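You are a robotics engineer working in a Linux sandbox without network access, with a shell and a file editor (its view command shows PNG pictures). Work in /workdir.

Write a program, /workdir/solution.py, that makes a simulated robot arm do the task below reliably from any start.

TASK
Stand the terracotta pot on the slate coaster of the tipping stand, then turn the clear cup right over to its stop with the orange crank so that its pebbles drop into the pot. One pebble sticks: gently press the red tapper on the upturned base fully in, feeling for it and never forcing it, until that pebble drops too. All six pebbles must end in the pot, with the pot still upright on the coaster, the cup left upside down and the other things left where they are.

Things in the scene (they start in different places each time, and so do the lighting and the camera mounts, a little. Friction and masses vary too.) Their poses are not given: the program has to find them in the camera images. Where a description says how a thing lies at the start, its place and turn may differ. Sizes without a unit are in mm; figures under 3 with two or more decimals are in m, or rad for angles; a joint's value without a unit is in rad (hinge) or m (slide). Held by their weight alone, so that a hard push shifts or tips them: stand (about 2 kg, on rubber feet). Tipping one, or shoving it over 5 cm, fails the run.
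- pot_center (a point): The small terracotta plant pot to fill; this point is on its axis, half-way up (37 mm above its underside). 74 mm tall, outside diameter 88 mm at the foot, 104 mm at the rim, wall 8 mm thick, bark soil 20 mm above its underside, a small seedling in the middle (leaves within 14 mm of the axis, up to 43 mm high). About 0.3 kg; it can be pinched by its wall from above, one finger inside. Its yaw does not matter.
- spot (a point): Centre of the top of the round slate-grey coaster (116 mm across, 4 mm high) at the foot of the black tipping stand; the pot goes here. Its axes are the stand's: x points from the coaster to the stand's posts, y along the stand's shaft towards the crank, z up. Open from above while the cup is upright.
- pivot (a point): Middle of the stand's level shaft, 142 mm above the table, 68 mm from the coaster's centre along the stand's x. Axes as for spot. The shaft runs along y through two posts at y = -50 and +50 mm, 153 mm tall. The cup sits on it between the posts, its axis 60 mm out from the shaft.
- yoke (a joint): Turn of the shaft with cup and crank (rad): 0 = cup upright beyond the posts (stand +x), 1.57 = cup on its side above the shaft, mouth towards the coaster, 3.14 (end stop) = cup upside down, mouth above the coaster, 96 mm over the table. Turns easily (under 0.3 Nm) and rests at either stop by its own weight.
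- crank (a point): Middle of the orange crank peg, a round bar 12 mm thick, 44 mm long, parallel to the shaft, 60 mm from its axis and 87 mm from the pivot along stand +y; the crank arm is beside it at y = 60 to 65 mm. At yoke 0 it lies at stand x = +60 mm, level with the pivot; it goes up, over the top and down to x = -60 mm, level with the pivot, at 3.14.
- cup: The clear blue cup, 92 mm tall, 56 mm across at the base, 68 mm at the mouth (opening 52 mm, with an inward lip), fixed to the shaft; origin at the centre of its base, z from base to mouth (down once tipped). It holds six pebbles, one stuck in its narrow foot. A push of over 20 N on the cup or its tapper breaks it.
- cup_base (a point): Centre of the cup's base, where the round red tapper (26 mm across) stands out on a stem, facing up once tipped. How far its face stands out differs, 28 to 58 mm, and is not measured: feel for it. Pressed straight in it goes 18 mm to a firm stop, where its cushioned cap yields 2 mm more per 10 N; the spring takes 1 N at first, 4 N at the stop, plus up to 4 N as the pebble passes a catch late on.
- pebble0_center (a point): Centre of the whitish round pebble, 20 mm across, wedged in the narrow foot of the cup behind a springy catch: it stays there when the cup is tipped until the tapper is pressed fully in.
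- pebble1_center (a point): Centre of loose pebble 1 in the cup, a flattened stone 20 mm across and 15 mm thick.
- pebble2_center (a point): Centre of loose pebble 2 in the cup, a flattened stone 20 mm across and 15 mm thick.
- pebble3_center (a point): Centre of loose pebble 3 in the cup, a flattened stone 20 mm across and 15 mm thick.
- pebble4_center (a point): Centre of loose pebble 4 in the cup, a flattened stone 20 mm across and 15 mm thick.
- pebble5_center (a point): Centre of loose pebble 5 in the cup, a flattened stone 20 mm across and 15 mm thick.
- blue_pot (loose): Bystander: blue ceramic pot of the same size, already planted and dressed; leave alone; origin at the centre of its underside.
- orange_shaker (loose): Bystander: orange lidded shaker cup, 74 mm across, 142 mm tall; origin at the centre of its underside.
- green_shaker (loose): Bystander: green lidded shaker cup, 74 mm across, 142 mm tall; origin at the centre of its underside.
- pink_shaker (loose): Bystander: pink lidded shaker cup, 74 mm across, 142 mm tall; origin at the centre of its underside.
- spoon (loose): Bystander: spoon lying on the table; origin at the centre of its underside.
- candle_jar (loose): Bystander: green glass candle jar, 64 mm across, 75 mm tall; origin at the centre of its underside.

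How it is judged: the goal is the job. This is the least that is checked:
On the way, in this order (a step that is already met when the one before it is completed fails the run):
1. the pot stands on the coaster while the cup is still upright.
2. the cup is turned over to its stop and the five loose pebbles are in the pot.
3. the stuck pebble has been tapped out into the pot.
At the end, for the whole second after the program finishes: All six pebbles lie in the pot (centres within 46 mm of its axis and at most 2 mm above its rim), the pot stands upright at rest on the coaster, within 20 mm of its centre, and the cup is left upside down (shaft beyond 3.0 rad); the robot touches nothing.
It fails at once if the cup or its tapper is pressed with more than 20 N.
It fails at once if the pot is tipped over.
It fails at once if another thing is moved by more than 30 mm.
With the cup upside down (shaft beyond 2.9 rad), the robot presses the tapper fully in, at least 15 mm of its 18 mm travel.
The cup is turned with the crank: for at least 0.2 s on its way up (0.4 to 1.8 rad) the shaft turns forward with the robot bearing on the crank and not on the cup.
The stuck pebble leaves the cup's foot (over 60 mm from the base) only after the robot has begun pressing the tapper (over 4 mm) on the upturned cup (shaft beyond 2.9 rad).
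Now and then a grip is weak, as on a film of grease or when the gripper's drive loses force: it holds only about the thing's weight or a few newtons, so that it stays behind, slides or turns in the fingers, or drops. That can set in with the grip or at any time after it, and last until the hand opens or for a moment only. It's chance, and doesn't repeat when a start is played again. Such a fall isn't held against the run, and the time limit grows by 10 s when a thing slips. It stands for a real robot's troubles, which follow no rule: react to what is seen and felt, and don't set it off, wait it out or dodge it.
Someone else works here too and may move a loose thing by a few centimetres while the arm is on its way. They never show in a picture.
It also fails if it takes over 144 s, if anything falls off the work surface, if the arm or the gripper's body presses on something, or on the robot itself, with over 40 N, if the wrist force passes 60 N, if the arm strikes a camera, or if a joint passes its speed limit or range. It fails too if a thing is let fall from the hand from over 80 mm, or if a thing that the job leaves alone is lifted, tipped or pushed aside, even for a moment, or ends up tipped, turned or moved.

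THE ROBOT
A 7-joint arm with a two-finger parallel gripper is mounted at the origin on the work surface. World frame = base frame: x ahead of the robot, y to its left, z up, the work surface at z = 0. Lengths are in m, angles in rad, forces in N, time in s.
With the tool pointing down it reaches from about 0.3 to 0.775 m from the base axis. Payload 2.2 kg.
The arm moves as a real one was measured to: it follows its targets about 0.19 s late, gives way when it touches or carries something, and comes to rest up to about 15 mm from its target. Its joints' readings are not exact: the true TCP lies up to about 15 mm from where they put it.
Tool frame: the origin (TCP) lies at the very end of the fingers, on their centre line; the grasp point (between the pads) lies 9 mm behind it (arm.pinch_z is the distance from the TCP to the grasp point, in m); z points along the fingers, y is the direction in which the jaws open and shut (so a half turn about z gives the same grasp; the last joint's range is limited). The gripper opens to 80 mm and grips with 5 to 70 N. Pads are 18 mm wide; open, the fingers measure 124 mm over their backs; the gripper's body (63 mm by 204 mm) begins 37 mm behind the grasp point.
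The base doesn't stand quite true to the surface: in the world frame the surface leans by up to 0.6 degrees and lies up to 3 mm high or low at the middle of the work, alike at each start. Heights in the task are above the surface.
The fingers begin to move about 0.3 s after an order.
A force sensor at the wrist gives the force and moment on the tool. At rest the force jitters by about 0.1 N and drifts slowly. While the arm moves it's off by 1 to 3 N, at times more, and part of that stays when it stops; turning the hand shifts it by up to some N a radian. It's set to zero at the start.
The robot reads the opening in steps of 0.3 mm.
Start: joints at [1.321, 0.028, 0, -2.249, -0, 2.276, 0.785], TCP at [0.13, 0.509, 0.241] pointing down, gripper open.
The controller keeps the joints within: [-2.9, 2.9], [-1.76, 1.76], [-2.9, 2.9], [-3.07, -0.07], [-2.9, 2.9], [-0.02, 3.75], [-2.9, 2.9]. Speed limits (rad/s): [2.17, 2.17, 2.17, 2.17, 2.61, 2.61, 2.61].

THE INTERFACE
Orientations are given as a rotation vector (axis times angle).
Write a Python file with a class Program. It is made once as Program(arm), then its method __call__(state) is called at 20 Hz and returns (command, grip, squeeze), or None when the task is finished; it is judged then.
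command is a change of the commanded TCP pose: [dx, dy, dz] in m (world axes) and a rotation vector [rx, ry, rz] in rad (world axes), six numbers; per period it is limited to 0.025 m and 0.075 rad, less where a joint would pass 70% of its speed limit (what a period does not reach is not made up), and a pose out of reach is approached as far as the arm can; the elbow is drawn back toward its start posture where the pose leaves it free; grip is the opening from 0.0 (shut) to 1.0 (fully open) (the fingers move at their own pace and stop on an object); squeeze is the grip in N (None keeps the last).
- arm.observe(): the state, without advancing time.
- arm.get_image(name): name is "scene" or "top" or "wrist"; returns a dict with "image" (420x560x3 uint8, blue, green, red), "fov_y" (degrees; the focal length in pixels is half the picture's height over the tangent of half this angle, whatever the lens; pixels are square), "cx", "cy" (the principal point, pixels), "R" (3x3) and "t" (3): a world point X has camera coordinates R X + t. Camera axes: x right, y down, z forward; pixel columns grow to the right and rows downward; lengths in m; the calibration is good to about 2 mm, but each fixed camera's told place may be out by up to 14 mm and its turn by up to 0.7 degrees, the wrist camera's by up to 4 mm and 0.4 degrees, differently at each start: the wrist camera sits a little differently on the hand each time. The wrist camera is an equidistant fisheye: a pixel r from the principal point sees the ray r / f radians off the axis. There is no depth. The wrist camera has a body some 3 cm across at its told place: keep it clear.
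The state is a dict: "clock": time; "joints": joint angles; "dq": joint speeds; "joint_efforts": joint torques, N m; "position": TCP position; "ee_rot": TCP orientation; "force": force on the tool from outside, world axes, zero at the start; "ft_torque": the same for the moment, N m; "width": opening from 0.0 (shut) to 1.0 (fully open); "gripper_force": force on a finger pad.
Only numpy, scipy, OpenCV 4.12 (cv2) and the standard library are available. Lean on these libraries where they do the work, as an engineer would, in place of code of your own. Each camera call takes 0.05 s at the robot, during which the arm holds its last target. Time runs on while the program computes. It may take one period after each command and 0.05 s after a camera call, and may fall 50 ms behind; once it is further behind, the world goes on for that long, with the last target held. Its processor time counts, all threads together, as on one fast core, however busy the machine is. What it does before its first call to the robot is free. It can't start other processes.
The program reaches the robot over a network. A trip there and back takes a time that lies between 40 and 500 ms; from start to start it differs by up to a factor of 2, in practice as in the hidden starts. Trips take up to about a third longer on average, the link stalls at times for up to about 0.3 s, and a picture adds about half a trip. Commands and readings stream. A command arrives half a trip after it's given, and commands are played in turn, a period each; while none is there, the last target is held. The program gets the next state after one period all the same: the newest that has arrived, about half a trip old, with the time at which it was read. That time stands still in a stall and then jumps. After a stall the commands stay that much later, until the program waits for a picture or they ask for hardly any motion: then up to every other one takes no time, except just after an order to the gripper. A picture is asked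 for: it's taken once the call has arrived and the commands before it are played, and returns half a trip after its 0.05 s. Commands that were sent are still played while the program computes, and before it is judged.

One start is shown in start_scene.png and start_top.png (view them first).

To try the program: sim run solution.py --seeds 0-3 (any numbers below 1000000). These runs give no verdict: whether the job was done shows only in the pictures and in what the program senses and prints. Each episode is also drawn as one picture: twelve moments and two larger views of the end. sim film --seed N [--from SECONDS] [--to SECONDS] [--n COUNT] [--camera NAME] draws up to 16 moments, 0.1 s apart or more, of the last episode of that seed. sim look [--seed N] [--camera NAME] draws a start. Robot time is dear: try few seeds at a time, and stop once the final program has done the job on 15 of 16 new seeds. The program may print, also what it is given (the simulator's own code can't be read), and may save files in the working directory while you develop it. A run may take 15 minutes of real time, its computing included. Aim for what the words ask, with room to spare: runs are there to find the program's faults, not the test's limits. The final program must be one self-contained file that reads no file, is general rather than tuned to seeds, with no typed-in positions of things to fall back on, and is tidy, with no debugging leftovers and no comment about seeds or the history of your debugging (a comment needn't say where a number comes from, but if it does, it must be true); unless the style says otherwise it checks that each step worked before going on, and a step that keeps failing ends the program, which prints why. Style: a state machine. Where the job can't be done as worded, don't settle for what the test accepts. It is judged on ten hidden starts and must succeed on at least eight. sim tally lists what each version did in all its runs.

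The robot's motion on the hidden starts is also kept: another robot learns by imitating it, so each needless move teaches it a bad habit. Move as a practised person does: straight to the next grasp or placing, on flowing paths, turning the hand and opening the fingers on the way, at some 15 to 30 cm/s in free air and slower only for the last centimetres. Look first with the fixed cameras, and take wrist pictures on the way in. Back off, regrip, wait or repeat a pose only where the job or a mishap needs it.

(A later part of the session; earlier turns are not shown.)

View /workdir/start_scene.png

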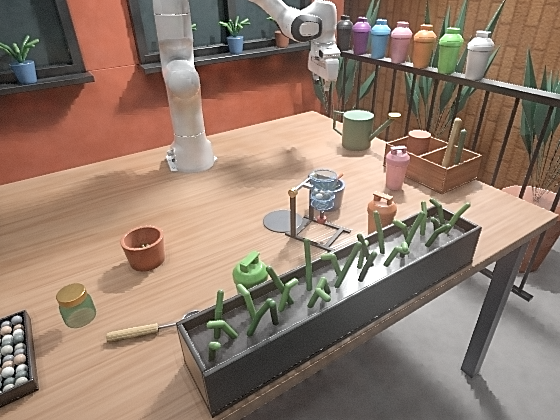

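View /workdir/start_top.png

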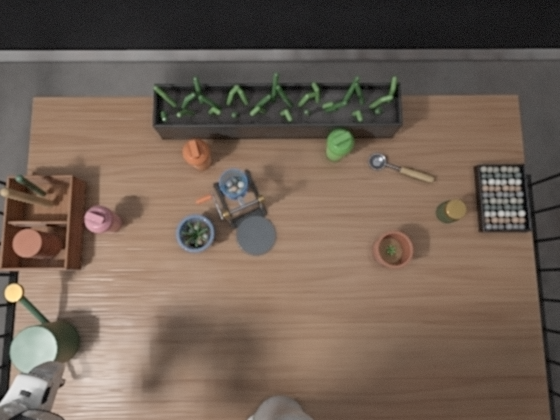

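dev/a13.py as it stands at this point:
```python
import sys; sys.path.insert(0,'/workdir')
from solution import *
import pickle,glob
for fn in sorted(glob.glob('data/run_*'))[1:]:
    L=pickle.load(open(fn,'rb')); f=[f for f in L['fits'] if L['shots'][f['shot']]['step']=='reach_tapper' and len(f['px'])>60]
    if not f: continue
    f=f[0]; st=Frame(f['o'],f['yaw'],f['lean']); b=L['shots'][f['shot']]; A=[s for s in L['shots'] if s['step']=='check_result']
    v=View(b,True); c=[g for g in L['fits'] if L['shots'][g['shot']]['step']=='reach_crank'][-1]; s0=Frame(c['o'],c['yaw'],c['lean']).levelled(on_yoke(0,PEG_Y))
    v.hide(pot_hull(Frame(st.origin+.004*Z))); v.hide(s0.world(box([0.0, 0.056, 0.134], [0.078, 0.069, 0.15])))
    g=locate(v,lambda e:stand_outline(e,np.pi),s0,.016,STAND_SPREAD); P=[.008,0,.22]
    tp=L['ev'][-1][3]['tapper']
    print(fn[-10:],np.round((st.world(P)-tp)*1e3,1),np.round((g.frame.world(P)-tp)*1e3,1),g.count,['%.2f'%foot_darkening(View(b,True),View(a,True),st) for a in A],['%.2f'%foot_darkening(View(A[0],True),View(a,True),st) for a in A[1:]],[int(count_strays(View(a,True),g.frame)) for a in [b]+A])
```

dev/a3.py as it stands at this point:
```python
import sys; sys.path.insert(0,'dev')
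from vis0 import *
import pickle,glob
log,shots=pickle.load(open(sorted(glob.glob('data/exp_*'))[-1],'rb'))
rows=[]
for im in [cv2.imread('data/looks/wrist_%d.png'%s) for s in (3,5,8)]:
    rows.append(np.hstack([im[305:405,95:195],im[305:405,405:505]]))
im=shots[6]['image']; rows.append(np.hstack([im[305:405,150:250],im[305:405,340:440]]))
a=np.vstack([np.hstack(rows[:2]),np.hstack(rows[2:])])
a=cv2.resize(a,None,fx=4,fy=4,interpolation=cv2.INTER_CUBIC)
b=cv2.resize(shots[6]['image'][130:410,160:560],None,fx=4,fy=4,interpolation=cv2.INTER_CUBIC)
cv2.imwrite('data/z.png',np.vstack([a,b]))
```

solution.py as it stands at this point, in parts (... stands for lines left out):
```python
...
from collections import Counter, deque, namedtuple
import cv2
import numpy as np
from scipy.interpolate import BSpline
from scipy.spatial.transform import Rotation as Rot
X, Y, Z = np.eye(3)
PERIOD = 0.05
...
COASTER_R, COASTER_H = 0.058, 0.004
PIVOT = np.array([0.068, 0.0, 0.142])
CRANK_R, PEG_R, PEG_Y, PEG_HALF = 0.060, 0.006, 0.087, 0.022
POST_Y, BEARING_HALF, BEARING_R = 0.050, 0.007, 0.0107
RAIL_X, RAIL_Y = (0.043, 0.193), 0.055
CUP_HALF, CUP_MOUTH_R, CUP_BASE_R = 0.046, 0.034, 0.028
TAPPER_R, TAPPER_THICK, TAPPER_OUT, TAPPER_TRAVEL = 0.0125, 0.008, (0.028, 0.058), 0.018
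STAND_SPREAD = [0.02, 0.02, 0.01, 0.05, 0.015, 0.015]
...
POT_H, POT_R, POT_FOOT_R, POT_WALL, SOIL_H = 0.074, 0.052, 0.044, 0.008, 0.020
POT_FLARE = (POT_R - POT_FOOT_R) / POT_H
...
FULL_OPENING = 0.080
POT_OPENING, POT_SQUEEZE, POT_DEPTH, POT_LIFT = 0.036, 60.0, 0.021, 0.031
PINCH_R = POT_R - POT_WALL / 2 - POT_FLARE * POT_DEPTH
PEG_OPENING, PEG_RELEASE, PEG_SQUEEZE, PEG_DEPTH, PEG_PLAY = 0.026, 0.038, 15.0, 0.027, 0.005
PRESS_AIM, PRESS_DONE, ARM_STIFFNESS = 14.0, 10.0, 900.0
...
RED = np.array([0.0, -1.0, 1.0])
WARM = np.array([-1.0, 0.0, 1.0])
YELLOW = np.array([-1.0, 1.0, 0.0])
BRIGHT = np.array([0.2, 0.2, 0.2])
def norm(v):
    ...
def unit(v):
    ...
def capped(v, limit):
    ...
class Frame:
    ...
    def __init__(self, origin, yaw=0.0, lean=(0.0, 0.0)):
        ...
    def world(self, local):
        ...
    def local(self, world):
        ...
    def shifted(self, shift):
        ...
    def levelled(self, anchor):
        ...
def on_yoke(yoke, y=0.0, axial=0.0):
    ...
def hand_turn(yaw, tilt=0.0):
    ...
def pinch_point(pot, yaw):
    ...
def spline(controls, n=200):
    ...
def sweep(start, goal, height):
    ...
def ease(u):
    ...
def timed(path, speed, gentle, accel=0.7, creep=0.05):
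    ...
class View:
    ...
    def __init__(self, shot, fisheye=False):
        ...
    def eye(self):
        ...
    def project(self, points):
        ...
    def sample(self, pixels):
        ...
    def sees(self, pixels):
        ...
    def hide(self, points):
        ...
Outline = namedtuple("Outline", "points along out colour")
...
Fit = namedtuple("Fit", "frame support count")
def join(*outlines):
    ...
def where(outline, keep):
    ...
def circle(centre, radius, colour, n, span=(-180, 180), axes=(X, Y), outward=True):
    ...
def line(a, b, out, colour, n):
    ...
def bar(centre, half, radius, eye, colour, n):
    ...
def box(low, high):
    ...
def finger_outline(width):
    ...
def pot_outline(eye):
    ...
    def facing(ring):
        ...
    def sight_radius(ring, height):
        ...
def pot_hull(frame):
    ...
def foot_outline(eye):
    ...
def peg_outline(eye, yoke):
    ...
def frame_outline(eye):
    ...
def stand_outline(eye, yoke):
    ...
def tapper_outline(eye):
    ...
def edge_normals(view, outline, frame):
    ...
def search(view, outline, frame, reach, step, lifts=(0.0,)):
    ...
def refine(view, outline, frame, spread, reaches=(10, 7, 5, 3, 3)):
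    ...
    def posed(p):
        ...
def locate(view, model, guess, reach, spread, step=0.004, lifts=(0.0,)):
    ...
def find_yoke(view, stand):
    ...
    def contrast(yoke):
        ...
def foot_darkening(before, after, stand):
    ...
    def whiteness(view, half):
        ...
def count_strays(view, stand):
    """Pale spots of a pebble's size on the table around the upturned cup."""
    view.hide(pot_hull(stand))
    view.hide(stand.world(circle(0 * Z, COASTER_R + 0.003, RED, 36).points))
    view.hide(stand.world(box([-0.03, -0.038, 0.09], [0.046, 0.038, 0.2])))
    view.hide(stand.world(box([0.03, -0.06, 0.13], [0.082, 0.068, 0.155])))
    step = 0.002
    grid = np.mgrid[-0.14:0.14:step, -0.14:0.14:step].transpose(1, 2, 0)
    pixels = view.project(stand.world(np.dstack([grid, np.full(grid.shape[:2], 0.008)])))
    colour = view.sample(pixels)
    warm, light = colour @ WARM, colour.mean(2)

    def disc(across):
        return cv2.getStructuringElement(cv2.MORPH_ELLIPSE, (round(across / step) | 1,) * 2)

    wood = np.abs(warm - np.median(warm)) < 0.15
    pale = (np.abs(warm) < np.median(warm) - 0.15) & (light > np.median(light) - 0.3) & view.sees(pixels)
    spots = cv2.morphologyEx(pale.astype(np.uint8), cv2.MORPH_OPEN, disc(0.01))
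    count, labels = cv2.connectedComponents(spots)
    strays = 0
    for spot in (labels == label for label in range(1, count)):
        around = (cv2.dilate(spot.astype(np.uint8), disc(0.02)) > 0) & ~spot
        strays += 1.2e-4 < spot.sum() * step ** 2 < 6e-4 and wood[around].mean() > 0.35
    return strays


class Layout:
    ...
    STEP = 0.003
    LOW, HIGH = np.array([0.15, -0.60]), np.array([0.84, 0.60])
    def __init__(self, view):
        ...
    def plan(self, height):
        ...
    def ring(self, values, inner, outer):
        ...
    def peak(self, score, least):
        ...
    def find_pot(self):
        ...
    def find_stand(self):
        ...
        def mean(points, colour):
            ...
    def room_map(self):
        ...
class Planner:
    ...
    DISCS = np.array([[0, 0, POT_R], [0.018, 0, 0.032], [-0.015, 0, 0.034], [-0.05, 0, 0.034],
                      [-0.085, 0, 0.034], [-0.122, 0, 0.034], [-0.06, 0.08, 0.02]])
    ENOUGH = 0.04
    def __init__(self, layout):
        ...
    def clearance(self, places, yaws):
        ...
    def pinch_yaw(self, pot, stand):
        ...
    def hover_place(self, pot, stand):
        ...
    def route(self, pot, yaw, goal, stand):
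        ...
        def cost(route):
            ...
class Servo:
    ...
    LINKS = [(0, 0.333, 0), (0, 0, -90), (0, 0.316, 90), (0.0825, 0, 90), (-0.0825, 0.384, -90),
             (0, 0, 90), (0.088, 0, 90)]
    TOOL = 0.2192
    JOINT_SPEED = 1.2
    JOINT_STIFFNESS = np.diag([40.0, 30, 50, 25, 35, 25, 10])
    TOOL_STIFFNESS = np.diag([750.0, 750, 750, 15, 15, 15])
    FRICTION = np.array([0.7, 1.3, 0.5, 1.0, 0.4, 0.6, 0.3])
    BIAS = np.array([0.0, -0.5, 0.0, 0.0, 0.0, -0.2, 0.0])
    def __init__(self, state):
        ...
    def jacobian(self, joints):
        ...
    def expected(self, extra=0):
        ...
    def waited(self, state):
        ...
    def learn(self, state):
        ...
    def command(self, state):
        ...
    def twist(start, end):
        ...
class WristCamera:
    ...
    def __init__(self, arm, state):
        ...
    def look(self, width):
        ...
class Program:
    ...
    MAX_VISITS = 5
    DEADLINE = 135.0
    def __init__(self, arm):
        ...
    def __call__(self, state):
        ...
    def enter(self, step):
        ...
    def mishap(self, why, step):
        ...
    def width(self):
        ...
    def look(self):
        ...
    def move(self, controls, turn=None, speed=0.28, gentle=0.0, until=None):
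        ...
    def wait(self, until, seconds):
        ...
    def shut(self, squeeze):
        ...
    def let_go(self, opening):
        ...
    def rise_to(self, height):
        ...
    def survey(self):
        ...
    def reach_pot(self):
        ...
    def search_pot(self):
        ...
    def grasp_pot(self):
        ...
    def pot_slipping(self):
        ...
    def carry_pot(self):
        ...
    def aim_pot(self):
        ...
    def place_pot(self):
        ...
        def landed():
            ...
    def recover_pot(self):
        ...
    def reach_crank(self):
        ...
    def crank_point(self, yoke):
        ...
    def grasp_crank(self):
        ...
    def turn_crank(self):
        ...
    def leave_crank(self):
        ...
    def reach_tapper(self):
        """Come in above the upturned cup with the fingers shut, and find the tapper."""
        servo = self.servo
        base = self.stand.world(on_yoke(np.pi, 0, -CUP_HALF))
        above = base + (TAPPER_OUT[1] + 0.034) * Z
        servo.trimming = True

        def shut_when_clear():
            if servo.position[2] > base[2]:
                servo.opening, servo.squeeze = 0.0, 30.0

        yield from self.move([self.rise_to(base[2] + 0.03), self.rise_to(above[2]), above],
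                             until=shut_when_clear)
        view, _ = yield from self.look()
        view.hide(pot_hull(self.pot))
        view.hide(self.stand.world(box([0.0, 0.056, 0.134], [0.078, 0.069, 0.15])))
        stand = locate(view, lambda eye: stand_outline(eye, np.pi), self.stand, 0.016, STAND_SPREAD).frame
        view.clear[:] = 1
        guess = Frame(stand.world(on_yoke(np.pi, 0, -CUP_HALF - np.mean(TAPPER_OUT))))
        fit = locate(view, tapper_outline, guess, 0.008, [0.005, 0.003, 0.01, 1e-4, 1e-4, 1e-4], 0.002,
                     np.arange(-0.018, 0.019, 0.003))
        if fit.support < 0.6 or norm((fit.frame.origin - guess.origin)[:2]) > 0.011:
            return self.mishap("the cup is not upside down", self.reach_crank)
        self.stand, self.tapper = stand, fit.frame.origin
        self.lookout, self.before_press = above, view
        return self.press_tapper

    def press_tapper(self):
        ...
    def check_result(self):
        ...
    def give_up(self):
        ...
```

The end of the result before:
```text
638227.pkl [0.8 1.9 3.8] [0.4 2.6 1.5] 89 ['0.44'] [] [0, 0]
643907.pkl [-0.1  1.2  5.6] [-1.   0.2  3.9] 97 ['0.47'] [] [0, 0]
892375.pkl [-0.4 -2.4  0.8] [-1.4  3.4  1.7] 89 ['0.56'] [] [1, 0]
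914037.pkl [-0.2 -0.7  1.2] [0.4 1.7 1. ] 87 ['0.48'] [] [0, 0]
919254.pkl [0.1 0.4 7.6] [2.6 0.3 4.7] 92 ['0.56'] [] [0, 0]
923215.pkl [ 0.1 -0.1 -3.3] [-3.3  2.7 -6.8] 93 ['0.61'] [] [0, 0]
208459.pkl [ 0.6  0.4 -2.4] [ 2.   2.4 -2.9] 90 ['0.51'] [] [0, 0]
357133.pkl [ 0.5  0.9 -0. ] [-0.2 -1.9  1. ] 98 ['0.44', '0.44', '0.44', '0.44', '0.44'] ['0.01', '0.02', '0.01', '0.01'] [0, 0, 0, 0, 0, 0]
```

```bash
cd /workdir; python3 - <<'E'
s=open('/workdir/solution.py').read()
a='        view.hide(self.stand.world(box([0.0, 0.056, 0.134], [0.078, 0.069, 0.15])))\n'
assert a in s; s=s.replace(a,'')
a='''    view.hide(stand.world(box([0.03, -0.06, 0.13], [0.082, 0.068, 0.155])))
'''
assert a in s; s=s.replace(a,'''    view.hide(stand.world(box([-0.005, -0.064, 0.13], [0.085, 0.072, 0.155])))
    view.hide(stand.world(box([0.04, 0.04, 0.0], [0.2, 0.059, 0.01])))
''')
open('/workdir/solution.py','w').write(s)
E
sed -i 's/^    v.hide(pot_hull(Frame(st.origin+.004\*Z)));.*/    v.hide(pot_hull(Frame(st.origin+.004*Z)))/' dev/a13.py; python3 dev/a13.py
cat > dev/slip.py <<'E'

# development only: imitate a weak grip by overriding the order to the gripper
_P2=Program
class Program(_P2):
    n=0; done=False
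    def __call__(s,st):
        r=super().__call__(st)
        if r is None or s.done: return r
        step=_L['ev'][-1][1]
        if step==STEP or s.n: s.n+=1
        if s.n>AT:
            if r[1]>0: s.done=True
            elif MODE=='weak': r=(r[0],r[1],5.0)
            elif MODE=='open': r=(r[0],0.5,r[2])
            elif MODE=='block': s.unloaded=s.state['force']-[0,0,9]
            elif s.n<AT+7: r=(r[0],0.25,r[2])
        return r
E
t(){ (cat solution.py dev/hook.py dev/slip.py; echo "STEP,AT,MODE='$2',$3,'$4'") > dev/dbg_$1.py; sim run dev/dbg_$1.py --seeds $1; }
t 12 turn_crank 5 open & t 13 turn_crank 32 block & t 14 place_pot 1 weak; wait; python3 dev/sum.py 3
```

View /workdir/data/s.png

```text
638227.pkl [0.8 1.9 3.8] [0.  3.7 1.7] 134 ['0.44'] [] [0, 0]
643907.pkl [-0.1  1.2  5.6] [-1.4  1.1  4. ] 134 ['0.47'] [] [0, 0]
892375.pkl [-0.4 -2.4  0.8] [-1.3  3.8  1.8] 123 ['0.56'] [] [0, 0]
914037.pkl [-0.2 -0.7  1.2] [0.6 1.9 1.2] 117 ['0.48'] [] [0, 0]
919254.pkl [0.1 0.4 7.6] [2.5 0.4 4.9] 131 ['0.56'] [] [0, 0]
923215.pkl [ 0.1 -0.1 -3.3] [-2.9  2.2 -6.3] 131 ['0.61'] [] [0, 0]
208459.pkl [ 0.6  0.4 -2.4] [ 1.6  2.6 -2.7] 136 ['0.51'] [] [0, 0]
357133.pkl [ 0.5  0.9 -0. ] [-0.6 -1.1  1.1] 122 ['0.44', '0.44', '0.44', '0.44', '0.44'] ['0.01', '0.02', '0.01', '0.01'] [0, 0, 0, 0, 0, 0]
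seed 14: ran (32.59 s, 0.16 s of it while the program computed)
  peaks (forces smoothed over 0.04 s; joint_speed as a share of its limit): {'wrist_N': 12.12, 'joint_speed': 0.39}
  printed:
    10.8 s: the pot slipped
    Done: the cup is upside down, its foot is empty and no pebble is seen beside the pot.
    /workdir/data/run_1799218767357.pkl survey@0.0 reach_pot@0.0 grasp_pot@5.5 carry_pot@7.6 aim_pot@9.6 place_pot@10.4 recover_pot@10.8 reach_crank@13.1 grasp_crank@15.6 turn_crank@18.3 reach_tapper@23.1 press_tapper@25.3 check_result@28.8 None@30.2
seed 14 drawn, picture: /workdir/pics/film_18_14.png
1 run
seed 12: ran (37.05 s, 0.24 s of it while the program computed)
  peaks (forces smoothed over 0.04 s; joint_speed as a share of its limit): {'wrist_N': 12.69, 'joint_speed': 0.48}
  printed:
    17.1 s: the cup's weight is not on the fingers
    Done: the cup is upside down, its foot is empty and no pebble is seen beside the pot.
    /workdir/data/run_1799218773308.pkl survey@0.0 reach_pot@0.0 grasp_pot@3.9 carry_pot@5.9 aim_pot@7.7 place_pot@8.4 reach_crank@10.7 grasp_crank@13.1 turn_crank@15.5 leave_crank@17.1 reach_crank@18.0 grasp_crank@19.8 turn_crank@22.5 reach_tapper@27.2 press_tapper@29.3 check_result@33.2 None@34.6
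seed 12 drawn, picture: /workdir/pics/film_16_12.png
1 run
seed 13: ran (35.93 s)
  peaks (forces smoothed over 0.04 s; joint_speed as a share of its limit): {'wrist_N': 12.12, 'joint_speed': 0.46}; upsets: ['pot was moved 32 mm at 2.6 s']
  printed:
    17.1 s: the hand is blocked at the crank
    Done: the cup is upside down, its foot is empty and no pebble is seen beside the pot.
    /workdir/data/run_1799218786090.pkl survey@0.0 reach_pot@0.0 grasp_pot@3.6 carry_pot@5.8 aim_pot@7.7 place_pot@8.5 reach_crank@10.5 grasp_crank@12.9 turn_crank@15.4 leave_crank@17.1 reach_crank@19.1 grasp_crank@20.7 turn_crank@23.3 reach_tapper@26.3 press_tapper@28.6 check_result@32.2 None@33.5
seed 13 drawn, picture: /workdir/pics/film_17_13.png
1 run
== 767357.pkl delay 8.9 T 30.2 q3 -0.49 fing [-1.  2. -0.] 0.98
  potshift [  8. -20.   6.] standshift [  2. -14.   6.] placed [-12.  -4.   1.] sup 0.87/101 0.96/54 1.00/57 1.00/128 0.89/74 0.94/118 1.00/42 0.93/100 1.00/48
  grasp_pot e [1. 3. 2.] w 9.8 F [0. 1. 1.] | place_pot e [-25. -27.  -2.] w 10.6 F [ 1. -0. -3.] | grasp_crank e [-1. -2.  1.] w 4.5 F [-0. -0. -0.] | 
  Fmax grasp_pot [1. 1. 1.] place_pot [1. 0. 4.] reach_crank [1. 1. 2.] grasp_crank [1. 1. 1.] turn_crank [3. 2. 4.] reach_tapper [1. 2. 1.] press_tapper [ 3.  1. 10.] check_result [ 4.  1. 12.] 
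  tapper depth [  2.   1. -19.] out 40.0 turn wmax 1.5 shade ['0.62']
== 773308.pkl delay 9.0 T 34.6 q3 -0.27 fing [ 1.  0. -1.] 0.88
  potshift [13. -4.  6.] standshift [  4. -10.   6.] placed [-1.  4.  1.] sup 0.93/120 0.89/55 0.88/35 0.96/117 0.93/68 0.67/28 0.93/130 0.87/81 0.91/123 1.00/42 0.93/93 0.98/47
  grasp_pot e [-1.  2.  2.] w 11.3 F [-1. -0. -0.] | place_pot e [-5.  2.  4.] w 9.3 F [-4.  0.  2.] | grasp_crank e [1. 2. 2.] w 8.0 F [-0.  0.  0.] | 
  Fmax grasp_pot [1. 1. 1.] place_pot [5. 1. 3.] reach_crank [2. 2. 1.] grasp_crank [1. 1. 1.] turn_crank [3. 1. 5.] reach_tapper [1. 2. 2.] press_tapper [ 4.  1. 10.] check_result [ 4.  1. 12.] 
  tapper depth [  0.   1. -21.] out 52.0 turn wmax 40.0 shade ['0.48']
== 786090.pkl delay 9.0 T 33.5 q3 -0.27 fing [-0.  3. -0.] 0.89
  potshift [-15. -34.   6.] standshift [-10. -13.   6.] placed [-0.  7.  5.] sup 0.94/117 0.89/55 1.00/44 0.96/124 0.98/65 0.93/99 0.83/35 0.74/108 0.63/64 1.00/42 0.94/94 0.94/45
  grasp_pot e [-0.  3.  2.] w 8.8 F [ 2. -0. -3.] | place_pot e [-5.  4.  4.] w 8.5 F [-1.  0. -0.] | grasp_crank e [-0.  0.  0.] w 8.0 F [ 0.  0. -0.] | 
  Fmax grasp_pot [2. 1. 3.] place_pot [6. 1. 5.] reach_crank [1. 1. 1.] grasp_crank [7. 1. 3.] turn_crank [3. 1. 5.] reach_tapper [1. 2. 1.] press_tapper [ 3.  1. 10.] check_result [ 4.  1. 12.] 
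  tapper depth [ -0.   2. -21.] out 53.0 turn wmax 3.8 shade ['0.51']
```

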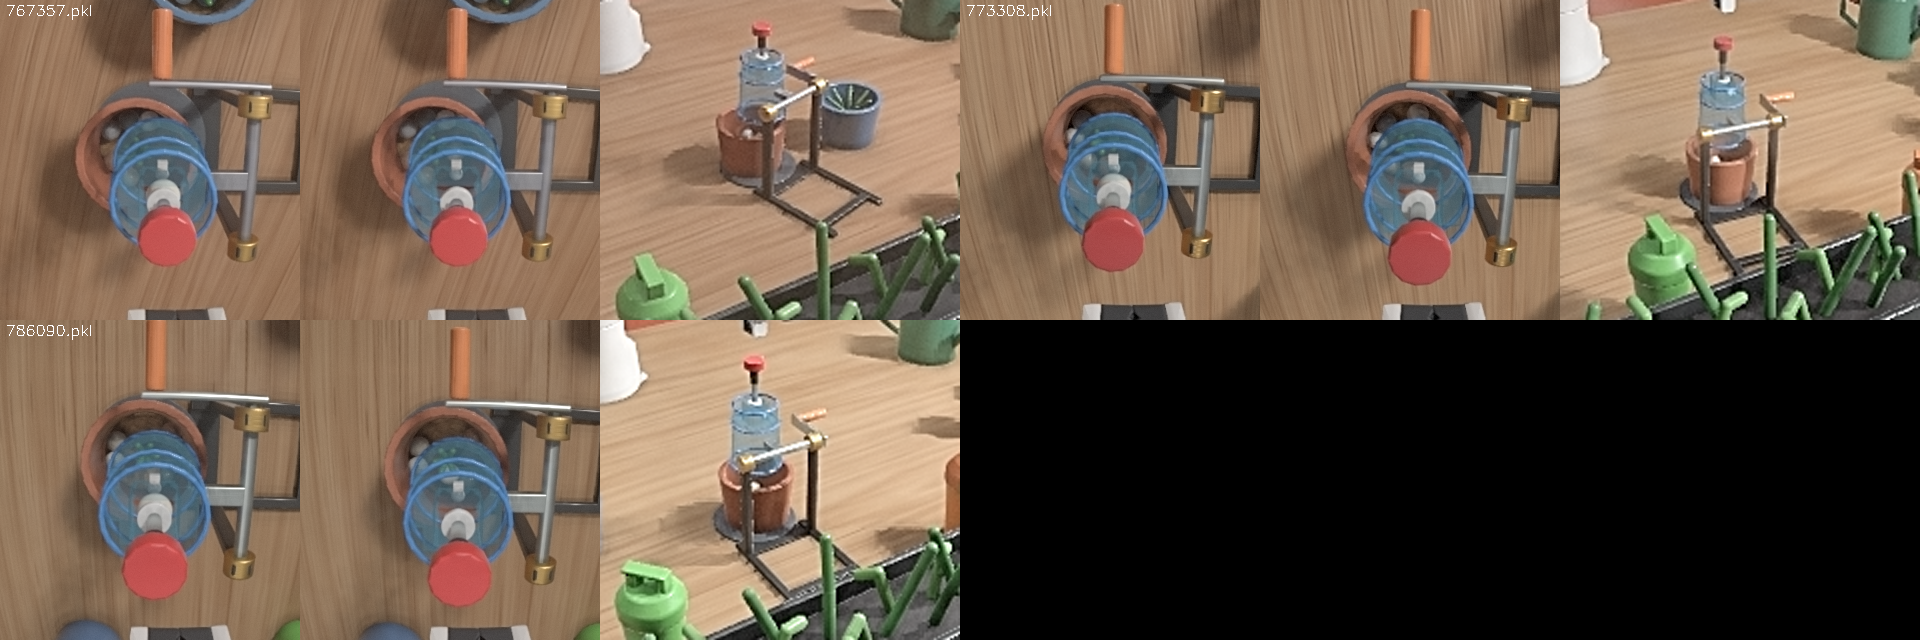

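```bash
cd /workdir; python3 - <<'E'
import pickle,glob,cv2,numpy as np
ims=[]
for fn in sorted(glob.glob('data/run_*'))[-6:]:
    L=pickle.load(open(fn,'rb'))
    for f in L['fits']:
        s=L['shots'][f['shot']]
        if s['step']=='reach_crank' and len(f['px'])==42 and len(ims)<12 and (f['sup']>.6):
            k=3; im=cv2.resize(s['image'],None,fx=k,fy=k,interpolation=cv2.INTER_CUBIC)
            for p in f['px']: cv2.circle(im,tuple(((p+.5)*k-.5).round().astype(int).tolist()),1,(0,255,0),-1)
            u=f['px'].mean(0).astype(int); c=im[(u[1]-80)*k:(u[1]+80)*k,(u[0]-40)*k:(u[0]+40)*k].copy(); cv2.putText(c,'%.2f'%f['sup'],(5,15),0,.5,(255,255,255)); ims.append(c)
cv2.imwrite('data/z.png',np.hstack(ims))
E
sed -n '/^class Program/,$p' solution.py; awk 'length>110' solution.py
```

View /workdir/data/z.png

```text
class Program:
    """A state machine. Each state is a generator that yields once a period and returns the next."""

    MAX_VISITS = 5
    DEADLINE = 135.0

    def __init__(self, arm):
        self.arm = arm
        self.state = self.servo = self.activity = None
        self.visits = Counter()
        self.trouble = None
        self.yoke = 0.0

    def __call__(self, state):
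        self.state = state
        if self.servo is None:
            self.servo = Servo(state)
            self.enter(self.survey)
        while self.activity is not None:
            try:
                next(self.activity)
                return self.servo.command(self.state)
            except StopIteration as finished:
                self.enter(finished.value)
        return None

    def enter(self, step):
        if step is not None and step != self.give_up:
            self.visits[step.__name__] += 1
            if self.visits[step.__name__] > self.MAX_VISITS:
                step = self.mishap(f"{step.__name__} keeps failing ({self.trouble})", self.give_up)
            elif self.state["clock"] > self.DEADLINE:
                step = self.mishap(f"out of time before {step.__name__}", self.give_up)
        self.activity = None if step is None else step()

    def mishap(self, why, step):
        self.trouble = why
        print(f"{self.state['clock']:.1f} s: {why}")
        return step

    # -- senses and motions shared by the states

    @property
    def width(self):
        return self.state["width"] * FULL_OPENING

    def look(self):
        """Let the arm catch up, since motion blurs, then take a wrist picture."""
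        for _ in range(4):
            yield
        view, tcp = self.camera.look(max(self.width, self.servo.opening))
        self.state = self.arm.observe()
        self.servo.waited(self.state)
        return view, tcp

    def move(self, controls, turn=None, speed=0.28, gentle=0.0, until=None):
        """Follow a smooth curve, turning on the way. True if `until` cut it short."""
        servo = self.servo
        path = spline([servo.position, *controls])
        start = servo.turn
        swing = np.zeros(3) if turn is None else (turn * start.inv()).as_rotvec()
        length = norm(np.diff(path, axis=0)).sum()
        speed = min(speed, max(0.01, 0.6 * length / (norm(swing) + 1e-6)))
        for position, progress in zip(*timed(path, speed, gentle)):
            if until is not None and until():
                return True
            servo.position, servo.turn = position, Rot.from_rotvec(ease(progress) * swing) * start
            yield
        return False

    def wait(self, until, seconds):
        """Hold the pose until something is true. False if it never was."""
        for _ in range(round(seconds / PERIOD)):
            if until():
                return True
            yield
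        return until()

    def shut(self, squeeze):
        """Shut the fingers and wait until they have stopped."""
        self.servo.opening, self.servo.squeeze, self.servo.trimming = 0.0, squeeze, False
        yield from self.wait(lambda: self.width < 0.004 or (
            self.width < 0.0125 and self.state["gripper_force"] > 0.5 * squeeze), 2.0)

    def let_go(self, opening):
        self.servo.opening = opening
        before = self.width
        yield from self.wait(lambda: self.width > min(before + 0.002, opening - 0.002), 2.0)

    def rise_to(self, height):
        """A point straight above the TCP, at least this high."""
        return np.r_[self.servo.position[:2], max(self.servo.position[2] + 0.002, height)]

    # -- states

    def survey(self):
        """Find the pot and the stand from above."""
        layout = Layout(View(self.arm.get_image("top")))
        if layout.pot is None or layout.stand is None:
            yield
            return self.mishap("the top camera does not show both pot and stand", self.survey)
        self.camera = WristCamera(self.arm, self.state)
        self.layout, self.planner = layout, Planner(layout)
        self.pot, self.stand = layout.pot, layout.stand
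        return self.reach_pot

    def reach_pot(self):
        """Come in above the pot's wall and find the pot in the wrist picture."""
        servo = self.servo
        self.yaw = self.planner.pinch_yaw(self.pot.origin, self.stand)
        turn = hand_turn(self.yaw, POT_FLARE)
        above = pinch_point(self.pot.origin, self.yaw) - 0.085 * turn.apply(Z)
        servo.opening, servo.trimming = POT_OPENING, True
        if norm((above - servo.position)[:2]) > 0.12:
            controls = [*sweep(servo.position, above, 0.255), above]
            if servo.position[2] < 0.2:
                controls.insert(0, self.rise_to(0.22))
        else:
            controls = [self.rise_to(above[2]), above]
        yield from self.move(controls, turn)

        view, _ = yield from self.look()
        fit = locate(view, pot_outline, Frame([*self.pot.origin[:2], 0]), 0.064, [0.02, 0.02, 0.02, 1e-4, 0.01, 0.01],
                     lifts=(-0.012, 0.0, 0.012))
        if fit.support < 0.45 or fit.count < 35:
            return self.mishap("the pot is not under the hand", self.search_pot)
        self.pot = fit.frame.levelled(POT_H * Z)
        return self.grasp_pot

    def search_pot(self):
        """Draw the arm out of the top camera's way and look for the pot again."""
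        aside = Rot.from_euler("z", 0.7 * np.sign(self.stand.origin[1] - self.pot.origin[1]))
        away = aside.apply(0.35 * unit(self.pot.origin * [1, 1, 0])) + 0.28 * Z
        yield from self.move([self.rise_to(0.28), away])
        pot = Layout(View(self.arm.get_image("top"))).pot
        self.servo.waited(self.arm.observe())
        if pot is None:
            return self.mishap("the pot is not standing anywhere in view", self.give_up)
        self.pot = pot
        return self.reach_pot

    def grasp_pot(self):
        """Pinch the wall from above, one finger inside."""
        self.yaw = self.planner.pinch_yaw(self.pot.origin, self.stand)
        pinch, turn = pinch_point(self.pot.origin, self.yaw), hand_turn(self.yaw, POT_FLARE)
        back = -turn.apply(Z)
        yield from self.move([pinch + 0.065 * back, pinch + 0.04 * back, pinch], turn, 0.15, 0.015)
        yield from self.shut(POT_SQUEEZE)
        if abs(self.width - POT_WALL) > 0.004 or self.state["position"][2] > pinch[2] + 0.01:
            yield from self.let_go(POT_OPENING)
            return self.mishap("the fingers missed the pot's wall", self.reach_pot)
        self.wall, self.pinch_height = self.width, self.state["position"][2]
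        return self.carry_pot

    def pot_slipping(self):
        return abs(self.width - self.wall) > 0.0025

    def carry_pot(self):
        """Carry the pot low over the table to just short of the coaster, and find the coaster."""
        goal = self.planner.hover_place(self.pot.origin, self.stand)
        route = self.planner.route(self.pot.origin, self.yaw, goal, self.stand)
        yaws = self.yaw + (self.stand.yaw - self.yaw) * np.array([0, 0.15, 0.85, 1])
        controls = np.array([pinch_point(place, yaw) for place, yaw in zip(route, yaws)])
        controls[:, 2] = self.pinch_height + POT_LIFT
        turn = hand_turn(self.stand.yaw, POT_FLARE)
        if (yield from self.move([controls[0] - 0.008 * Z, *controls], turn, 0.2, until=self.pot_slipping)):
            return self.mishap("the pot slipped", self.recover_pot)
        return self.aim_pot

    def aim_pot(self):
        """See the held pot and the coaster in one picture."""
        view, tcp = yield from self.look()
        if self.pot_slipping():
            return self.mishap("the pot slipped", self.recover_pot)
        held = Frame(tcp - pinch_point(np.zeros(3), self.stand.yaw))
        pot = locate(view, pot_outline, held, 0.012, [0.005, 0.005, 0.005, 1e-4, 0.05, 0.05], 0.003,
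                     (0.0, -0.006, -0.012))
        if pot.support < 0.45:
            return self.mishap("the pot has shifted in the fingers", self.recover_pot)
        view.hide(pot_hull(pot.frame))
        guess = Frame([*self.stand.origin[:2], self.pot.origin[2]], self.stand.yaw)
        stand = locate(view, foot_outline, guess, 0.044, [0.02, 0.02, 0.003, 0.02, 0.003, 0.003])
        if stand.count < 14 or stand.support < 0.6:
            aside = -0.015 * self.stand.R[:, 1]
            if self.planner.clearance(pot.frame.origin + aside, self.stand.yaw)[0, 0] > 0.01:
                yield from self.move([self.servo.position + aside], until=self.pot_slipping)
            return self.mishap("too little of the coaster is in view", self.aim_pot)
        self.stand = stand.frame.levelled(0 * Z)
        self.planner.shift = self.stand.origin - self.layout.stand.origin
        self.drop = tcp + self.stand.world([0.003, 0, COASTER_H]) - pot.frame.origin
        return self.place_pot

    def place_pot(self):
        """Set the pot down on the coaster's centre, feeling for it, and let go."""
        servo = self.servo
        carried = self.state["force"][2]

        def landed():
            return self.state["force"][2] > carried + 2.5

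        above = np.r_[self.drop[:2], servo.position[2]]
        if (yield from self.move([above, above - 0.008 * Z, self.drop + 0.003 * Z],
                                 hand_turn(self.stand.yaw, POT_FLARE), 0.1, 0.015, self.pot_slipping)):
            return self.mishap("the pot slipped", self.recover_pot)
        if not (yield from self.move([servo.position - 0.016 * Z], speed=0.012, until=landed)):
            if not (yield from self.wait(landed, 1.0)):
                return self.mishap("the coaster was not felt under the pot", self.recover_pot)
        yield from self.let_go(POT_OPENING - 0.006)
        self.pot = Frame(self.stand.world(COASTER_H * Z))
        return self.reach_crank

    def recover_pot(self):
        """Put down whatever is still in the fingers, then go for the pot again."""
        yaw = np.arctan2(*Rot.from_rotvec(self.state["ee_rot"]).apply(Y)[1::-1])
        place = self.state["position"] - pinch_point(np.zeros(3), yaw)
        yield from self.wait(lambda: self.width < 0.003, 0.6)
        if self.width > 0.003:
            carried = self.state["force"][2]
            down = max(0.002, self.servo.position[2] - self.pinch_height)
            yield from self.move([self.servo.position - down * Z], speed=0.03,
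                                 until=lambda: self.state["force"][2] > carried + 4)
            place = self.state["position"] - pinch_point(np.zeros(3), yaw)
            yield from self.let_go(POT_OPENING)
        self.pot = Frame([*place[:2], self.pot.origin[2]])
        return self.reach_crank if norm(self.stand.local(place)[:2]) < 0.01 else self.reach_pot

    def reach_crank(self):
        """Come in above the crank, check the pot, and find the peg wherever it rests."""
        servo, stand = self.servo, self.stand
        servo.opening, servo.trimming = PEG_OPENING, True
        lookout = stand.world([0.075, 0.075, 0.24] if self.visits["turn_crank"] else [0.095, 0.07, 0.22])
        controls = [self.rise_to(lookout[2] - 0.07), self.rise_to(lookout[2] + 0.005), lookout]
        if self.visits["leave_crank"]:
            controls[0] = self.rise_to(lookout[2] - 0.025)
        yield from self.move(controls, hand_turn(stand.yaw))

        view, _ = yield from self.look()
        pot = locate(view, pot_outline, self.pot, 0.048, [0.02, 0.02, 0.003, 1e-4, 0.01, 0.01])
        unmasked = view.clear.copy()
        view.hide(pot_hull(pot.frame))
        frame = locate(view, frame_outline, stand, 0.024, STAND_SPREAD).frame
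        masked, view.clear = view.clear, unmasked
        self.yoke = find_yoke(view, frame)
        if self.yoke < 0.15:
            self.yoke, view.clear = 0.0, masked
            frame = refine(view, stand_outline(frame.local(view.eye), 0.0), frame, STAND_SPREAD).frame
            view.clear = unmasked
        peg = refine(view, peg_outline(frame.local(view.eye), self.yoke), frame,
                     [0.003, 0.003, 0.001, 0.003, 1e-4, 1e-4], (5, 3, 3))
        if peg.support < 0.5:
            return self.mishap("the crank's peg is not in view", self.reach_crank)
        self.stand = peg.frame.levelled(on_yoke(self.yoke, PEG_Y))
        if self.yoke == 0 and pot.support > 0.4 and norm(frame.local(pot.frame.origin)[:2]) > 0.014:
            self.pot = pot.frame.levelled(0 * Z)
            return self.mishap("the pot stands off the coaster's centre", self.reach_pot)
        return self.reach_tapper if self.yoke > 3.0 else self.grasp_crank

    def crank_point(self, yoke):
        """The TCP with the peg lying on the pads' upper ends, the hand clear of the crank arm."""
        return self.stand.world(on_yoke(yoke, PEG_Y + 0.006)) - PEG_DEPTH * Z

    def grasp_crank(self):
        """Shut the pads under the peg: pinched, it would roll off them as it spins."""
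        grasp = self.crank_point(self.yoke) - PEG_PLAY * Z
        self.unloaded = self.state["force"]
        clear = min(0.08, self.servo.position[2] - grasp[2])
        yield from self.move([grasp + clear * Z, grasp + 0.6 * clear * Z, grasp],
                             hand_turn(self.stand.yaw), 0.15, 0.035)
        yield from self.shut(PEG_SQUEEZE)
        if self.width > 2 * PEG_R + 0.002 or self.state["position"][2] > grasp[2] + 0.012:
            return self.mishap("the fingers did not get round the peg", self.leave_crank)
        return self.turn_crank

    def turn_crank(self):
        """Take the peg over the top and down to the stop, slowly while the pebbles pour."""
        servo = self.servo
        arc = np.array([self.crank_point(yoke) for yoke in np.linspace(self.yoke, np.pi, 200)])
        arc = np.vstack([servo.position, arc[3:], arc[-1] - PEG_PLAY * Z])
        loads = deque(maxlen=8)
        for position in timed(arc, 0.07, 0.08, accel=0.2, creep=0.04)[0]:
            force = self.state["force"] - self.unloaded
            loads.append(norm(force))
            x, _, z = self.stand.local(self.state["position"] + PEG_DEPTH * Z) - PIVOT
            lifting = self.yoke + 0.5 < np.arctan2(z, x) < 1.2
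            if lifting and max(loads) < 1.2:
                return self.mishap("the cup's weight is not on the fingers", self.leave_crank)
            if loads[-1] > 20 or force[2] > 8:
                return self.mishap("the hand is blocked at the crank", self.leave_crank)
            servo.position = position
            yield
        yield from self.let_go(PEG_RELEASE)
        return self.reach_tapper

    def leave_crank(self):
        """Slide off the peg's end: lifting could hook the peg on a pad and raise the stand."""
        yield from self.let_go(PEG_OPENING)
        height = max(self.servo.position[2], self.state["position"][2])
        aside = np.r_[self.servo.position[:2], height] + 0.034 * self.stand.R[:, 1]
        yield from self.move([aside], speed=0.1)
        yield from self.wait(lambda: norm(self.state["position"] - aside) < 0.007, 1.5)
        return self.reach_crank

    def reach_tapper(self):
        """Come in above the upturned cup with the fingers shut, and find the tapper."""
        servo = self.servo
        base = self.stand.world(on_yoke(np.pi, 0, -CUP_HALF))
        above = base + (TAPPER_OUT[1] + 0.034) * Z
        servo.trimming = True

        def shut_when_clear():
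            if servo.position[2] > base[2]:
                servo.opening, servo.squeeze = 0.0, 30.0

        yield from self.move([self.rise_to(base[2] + 0.03), self.rise_to(above[2]), above],
                             until=shut_when_clear)
        view, _ = yield from self.look()
        view.hide(pot_hull(self.pot))
        stand = locate(view, lambda eye: stand_outline(eye, np.pi), self.stand, 0.016, STAND_SPREAD).frame
        view.clear[:] = 1
        guess = Frame(stand.world(on_yoke(np.pi, 0, -CUP_HALF - np.mean(TAPPER_OUT))))
        fit = locate(view, tapper_outline, guess, 0.008, [0.005, 0.003, 0.01, 1e-4, 1e-4, 1e-4], 0.002,
                     np.arange(-0.018, 0.019, 0.003))
        if fit.support < 0.6 or norm((fit.frame.origin - guess.origin)[:2]) > 0.011:
            return self.mishap("the cup is not upside down", self.reach_crank)
        self.stand, self.tapper = stand, fit.frame.origin
        self.lookout, self.before_press = above, view
        return self.press_tapper

    def press_tapper(self):
        """Feel for the tapper and press it to its stop."""
        servo = self.servo
        near = self.tapper + 0.007 * Z
        yield from self.move([near + 0.5 * (servo.position - near) * Z, near], speed=0.08)
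        free, clock = self.state["force"], 0.0
        for _ in range(round(12 / PERIOD)):
            travel, force = self.tapper[2] - self.state["position"][2], self.state["force"] - free
            if force[2] > PRESS_DONE or travel > TAPPER_TRAVEL + 0.015:
                break
            servo.trimming = travel < -0.003
            if self.state["clock"] > clock:
                clock = self.state["clock"]
                # Lead the target behind this reading by no more than a rigid stop would turn into
                # the aimed force, so that the link's delay cannot make the press any harder.
                lowest = min(servo.expected(1)[2], self.tapper[2]) - (PRESS_AIM - norm(force)) / ARM_STIFFNESS
                servo.position = servo.position - np.clip(servo.position[2] - lowest, 0, 0.001) * Z
            yield
        self.pressed = force[2] > PRESS_DONE and travel > 0.6 * TAPPER_TRAVEL
        return self.check_result

    def check_result(self):
        """Lift off and see that the pebble has left the cup's foot."""
        yield from self.move([self.rise_to(self.tapper[2] + 0.02), self.lookout], speed=0.2)
        view, _ = yield from self.look()
        if foot_darkening(self.before_press, view, self.stand) < 0.2:
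            return self.mishap("the pebble is still in the cup's foot", self.press_tapper)
        if not self.pressed:
            return self.mishap("the tapper's stop was not felt", self.press_tapper)
        if count_strays(view, self.stand):
            print("Failed: the cup is emptied, but a pebble lies beside the pot.")
        else:
            print("Done: the cup is upside down, its foot is empty and no pebble is seen beside the pot.")
        return None

    def give_up(self):
        """Say why, and leave the hand clear of everything."""
        print(f"Stopped: {self.trouble}")
        if self.servo.opening == 0.0:
            yield from self.let_go(PEG_OPENING)
        yield from self.move([self.rise_to(0.30)])
        offsets = np.array([[x, y, 0] for x in (-0.02, -0.01, 0, 0.01) for y in (-0.02, -0.01, 0, 0.01, 0.02)])
        fit = locate(view, pot_outline, Frame([*self.pot.origin[:2], 0]), 0.064, [0.02, 0.02, 0.02, 1e-4, 0.01, 0.01],
```

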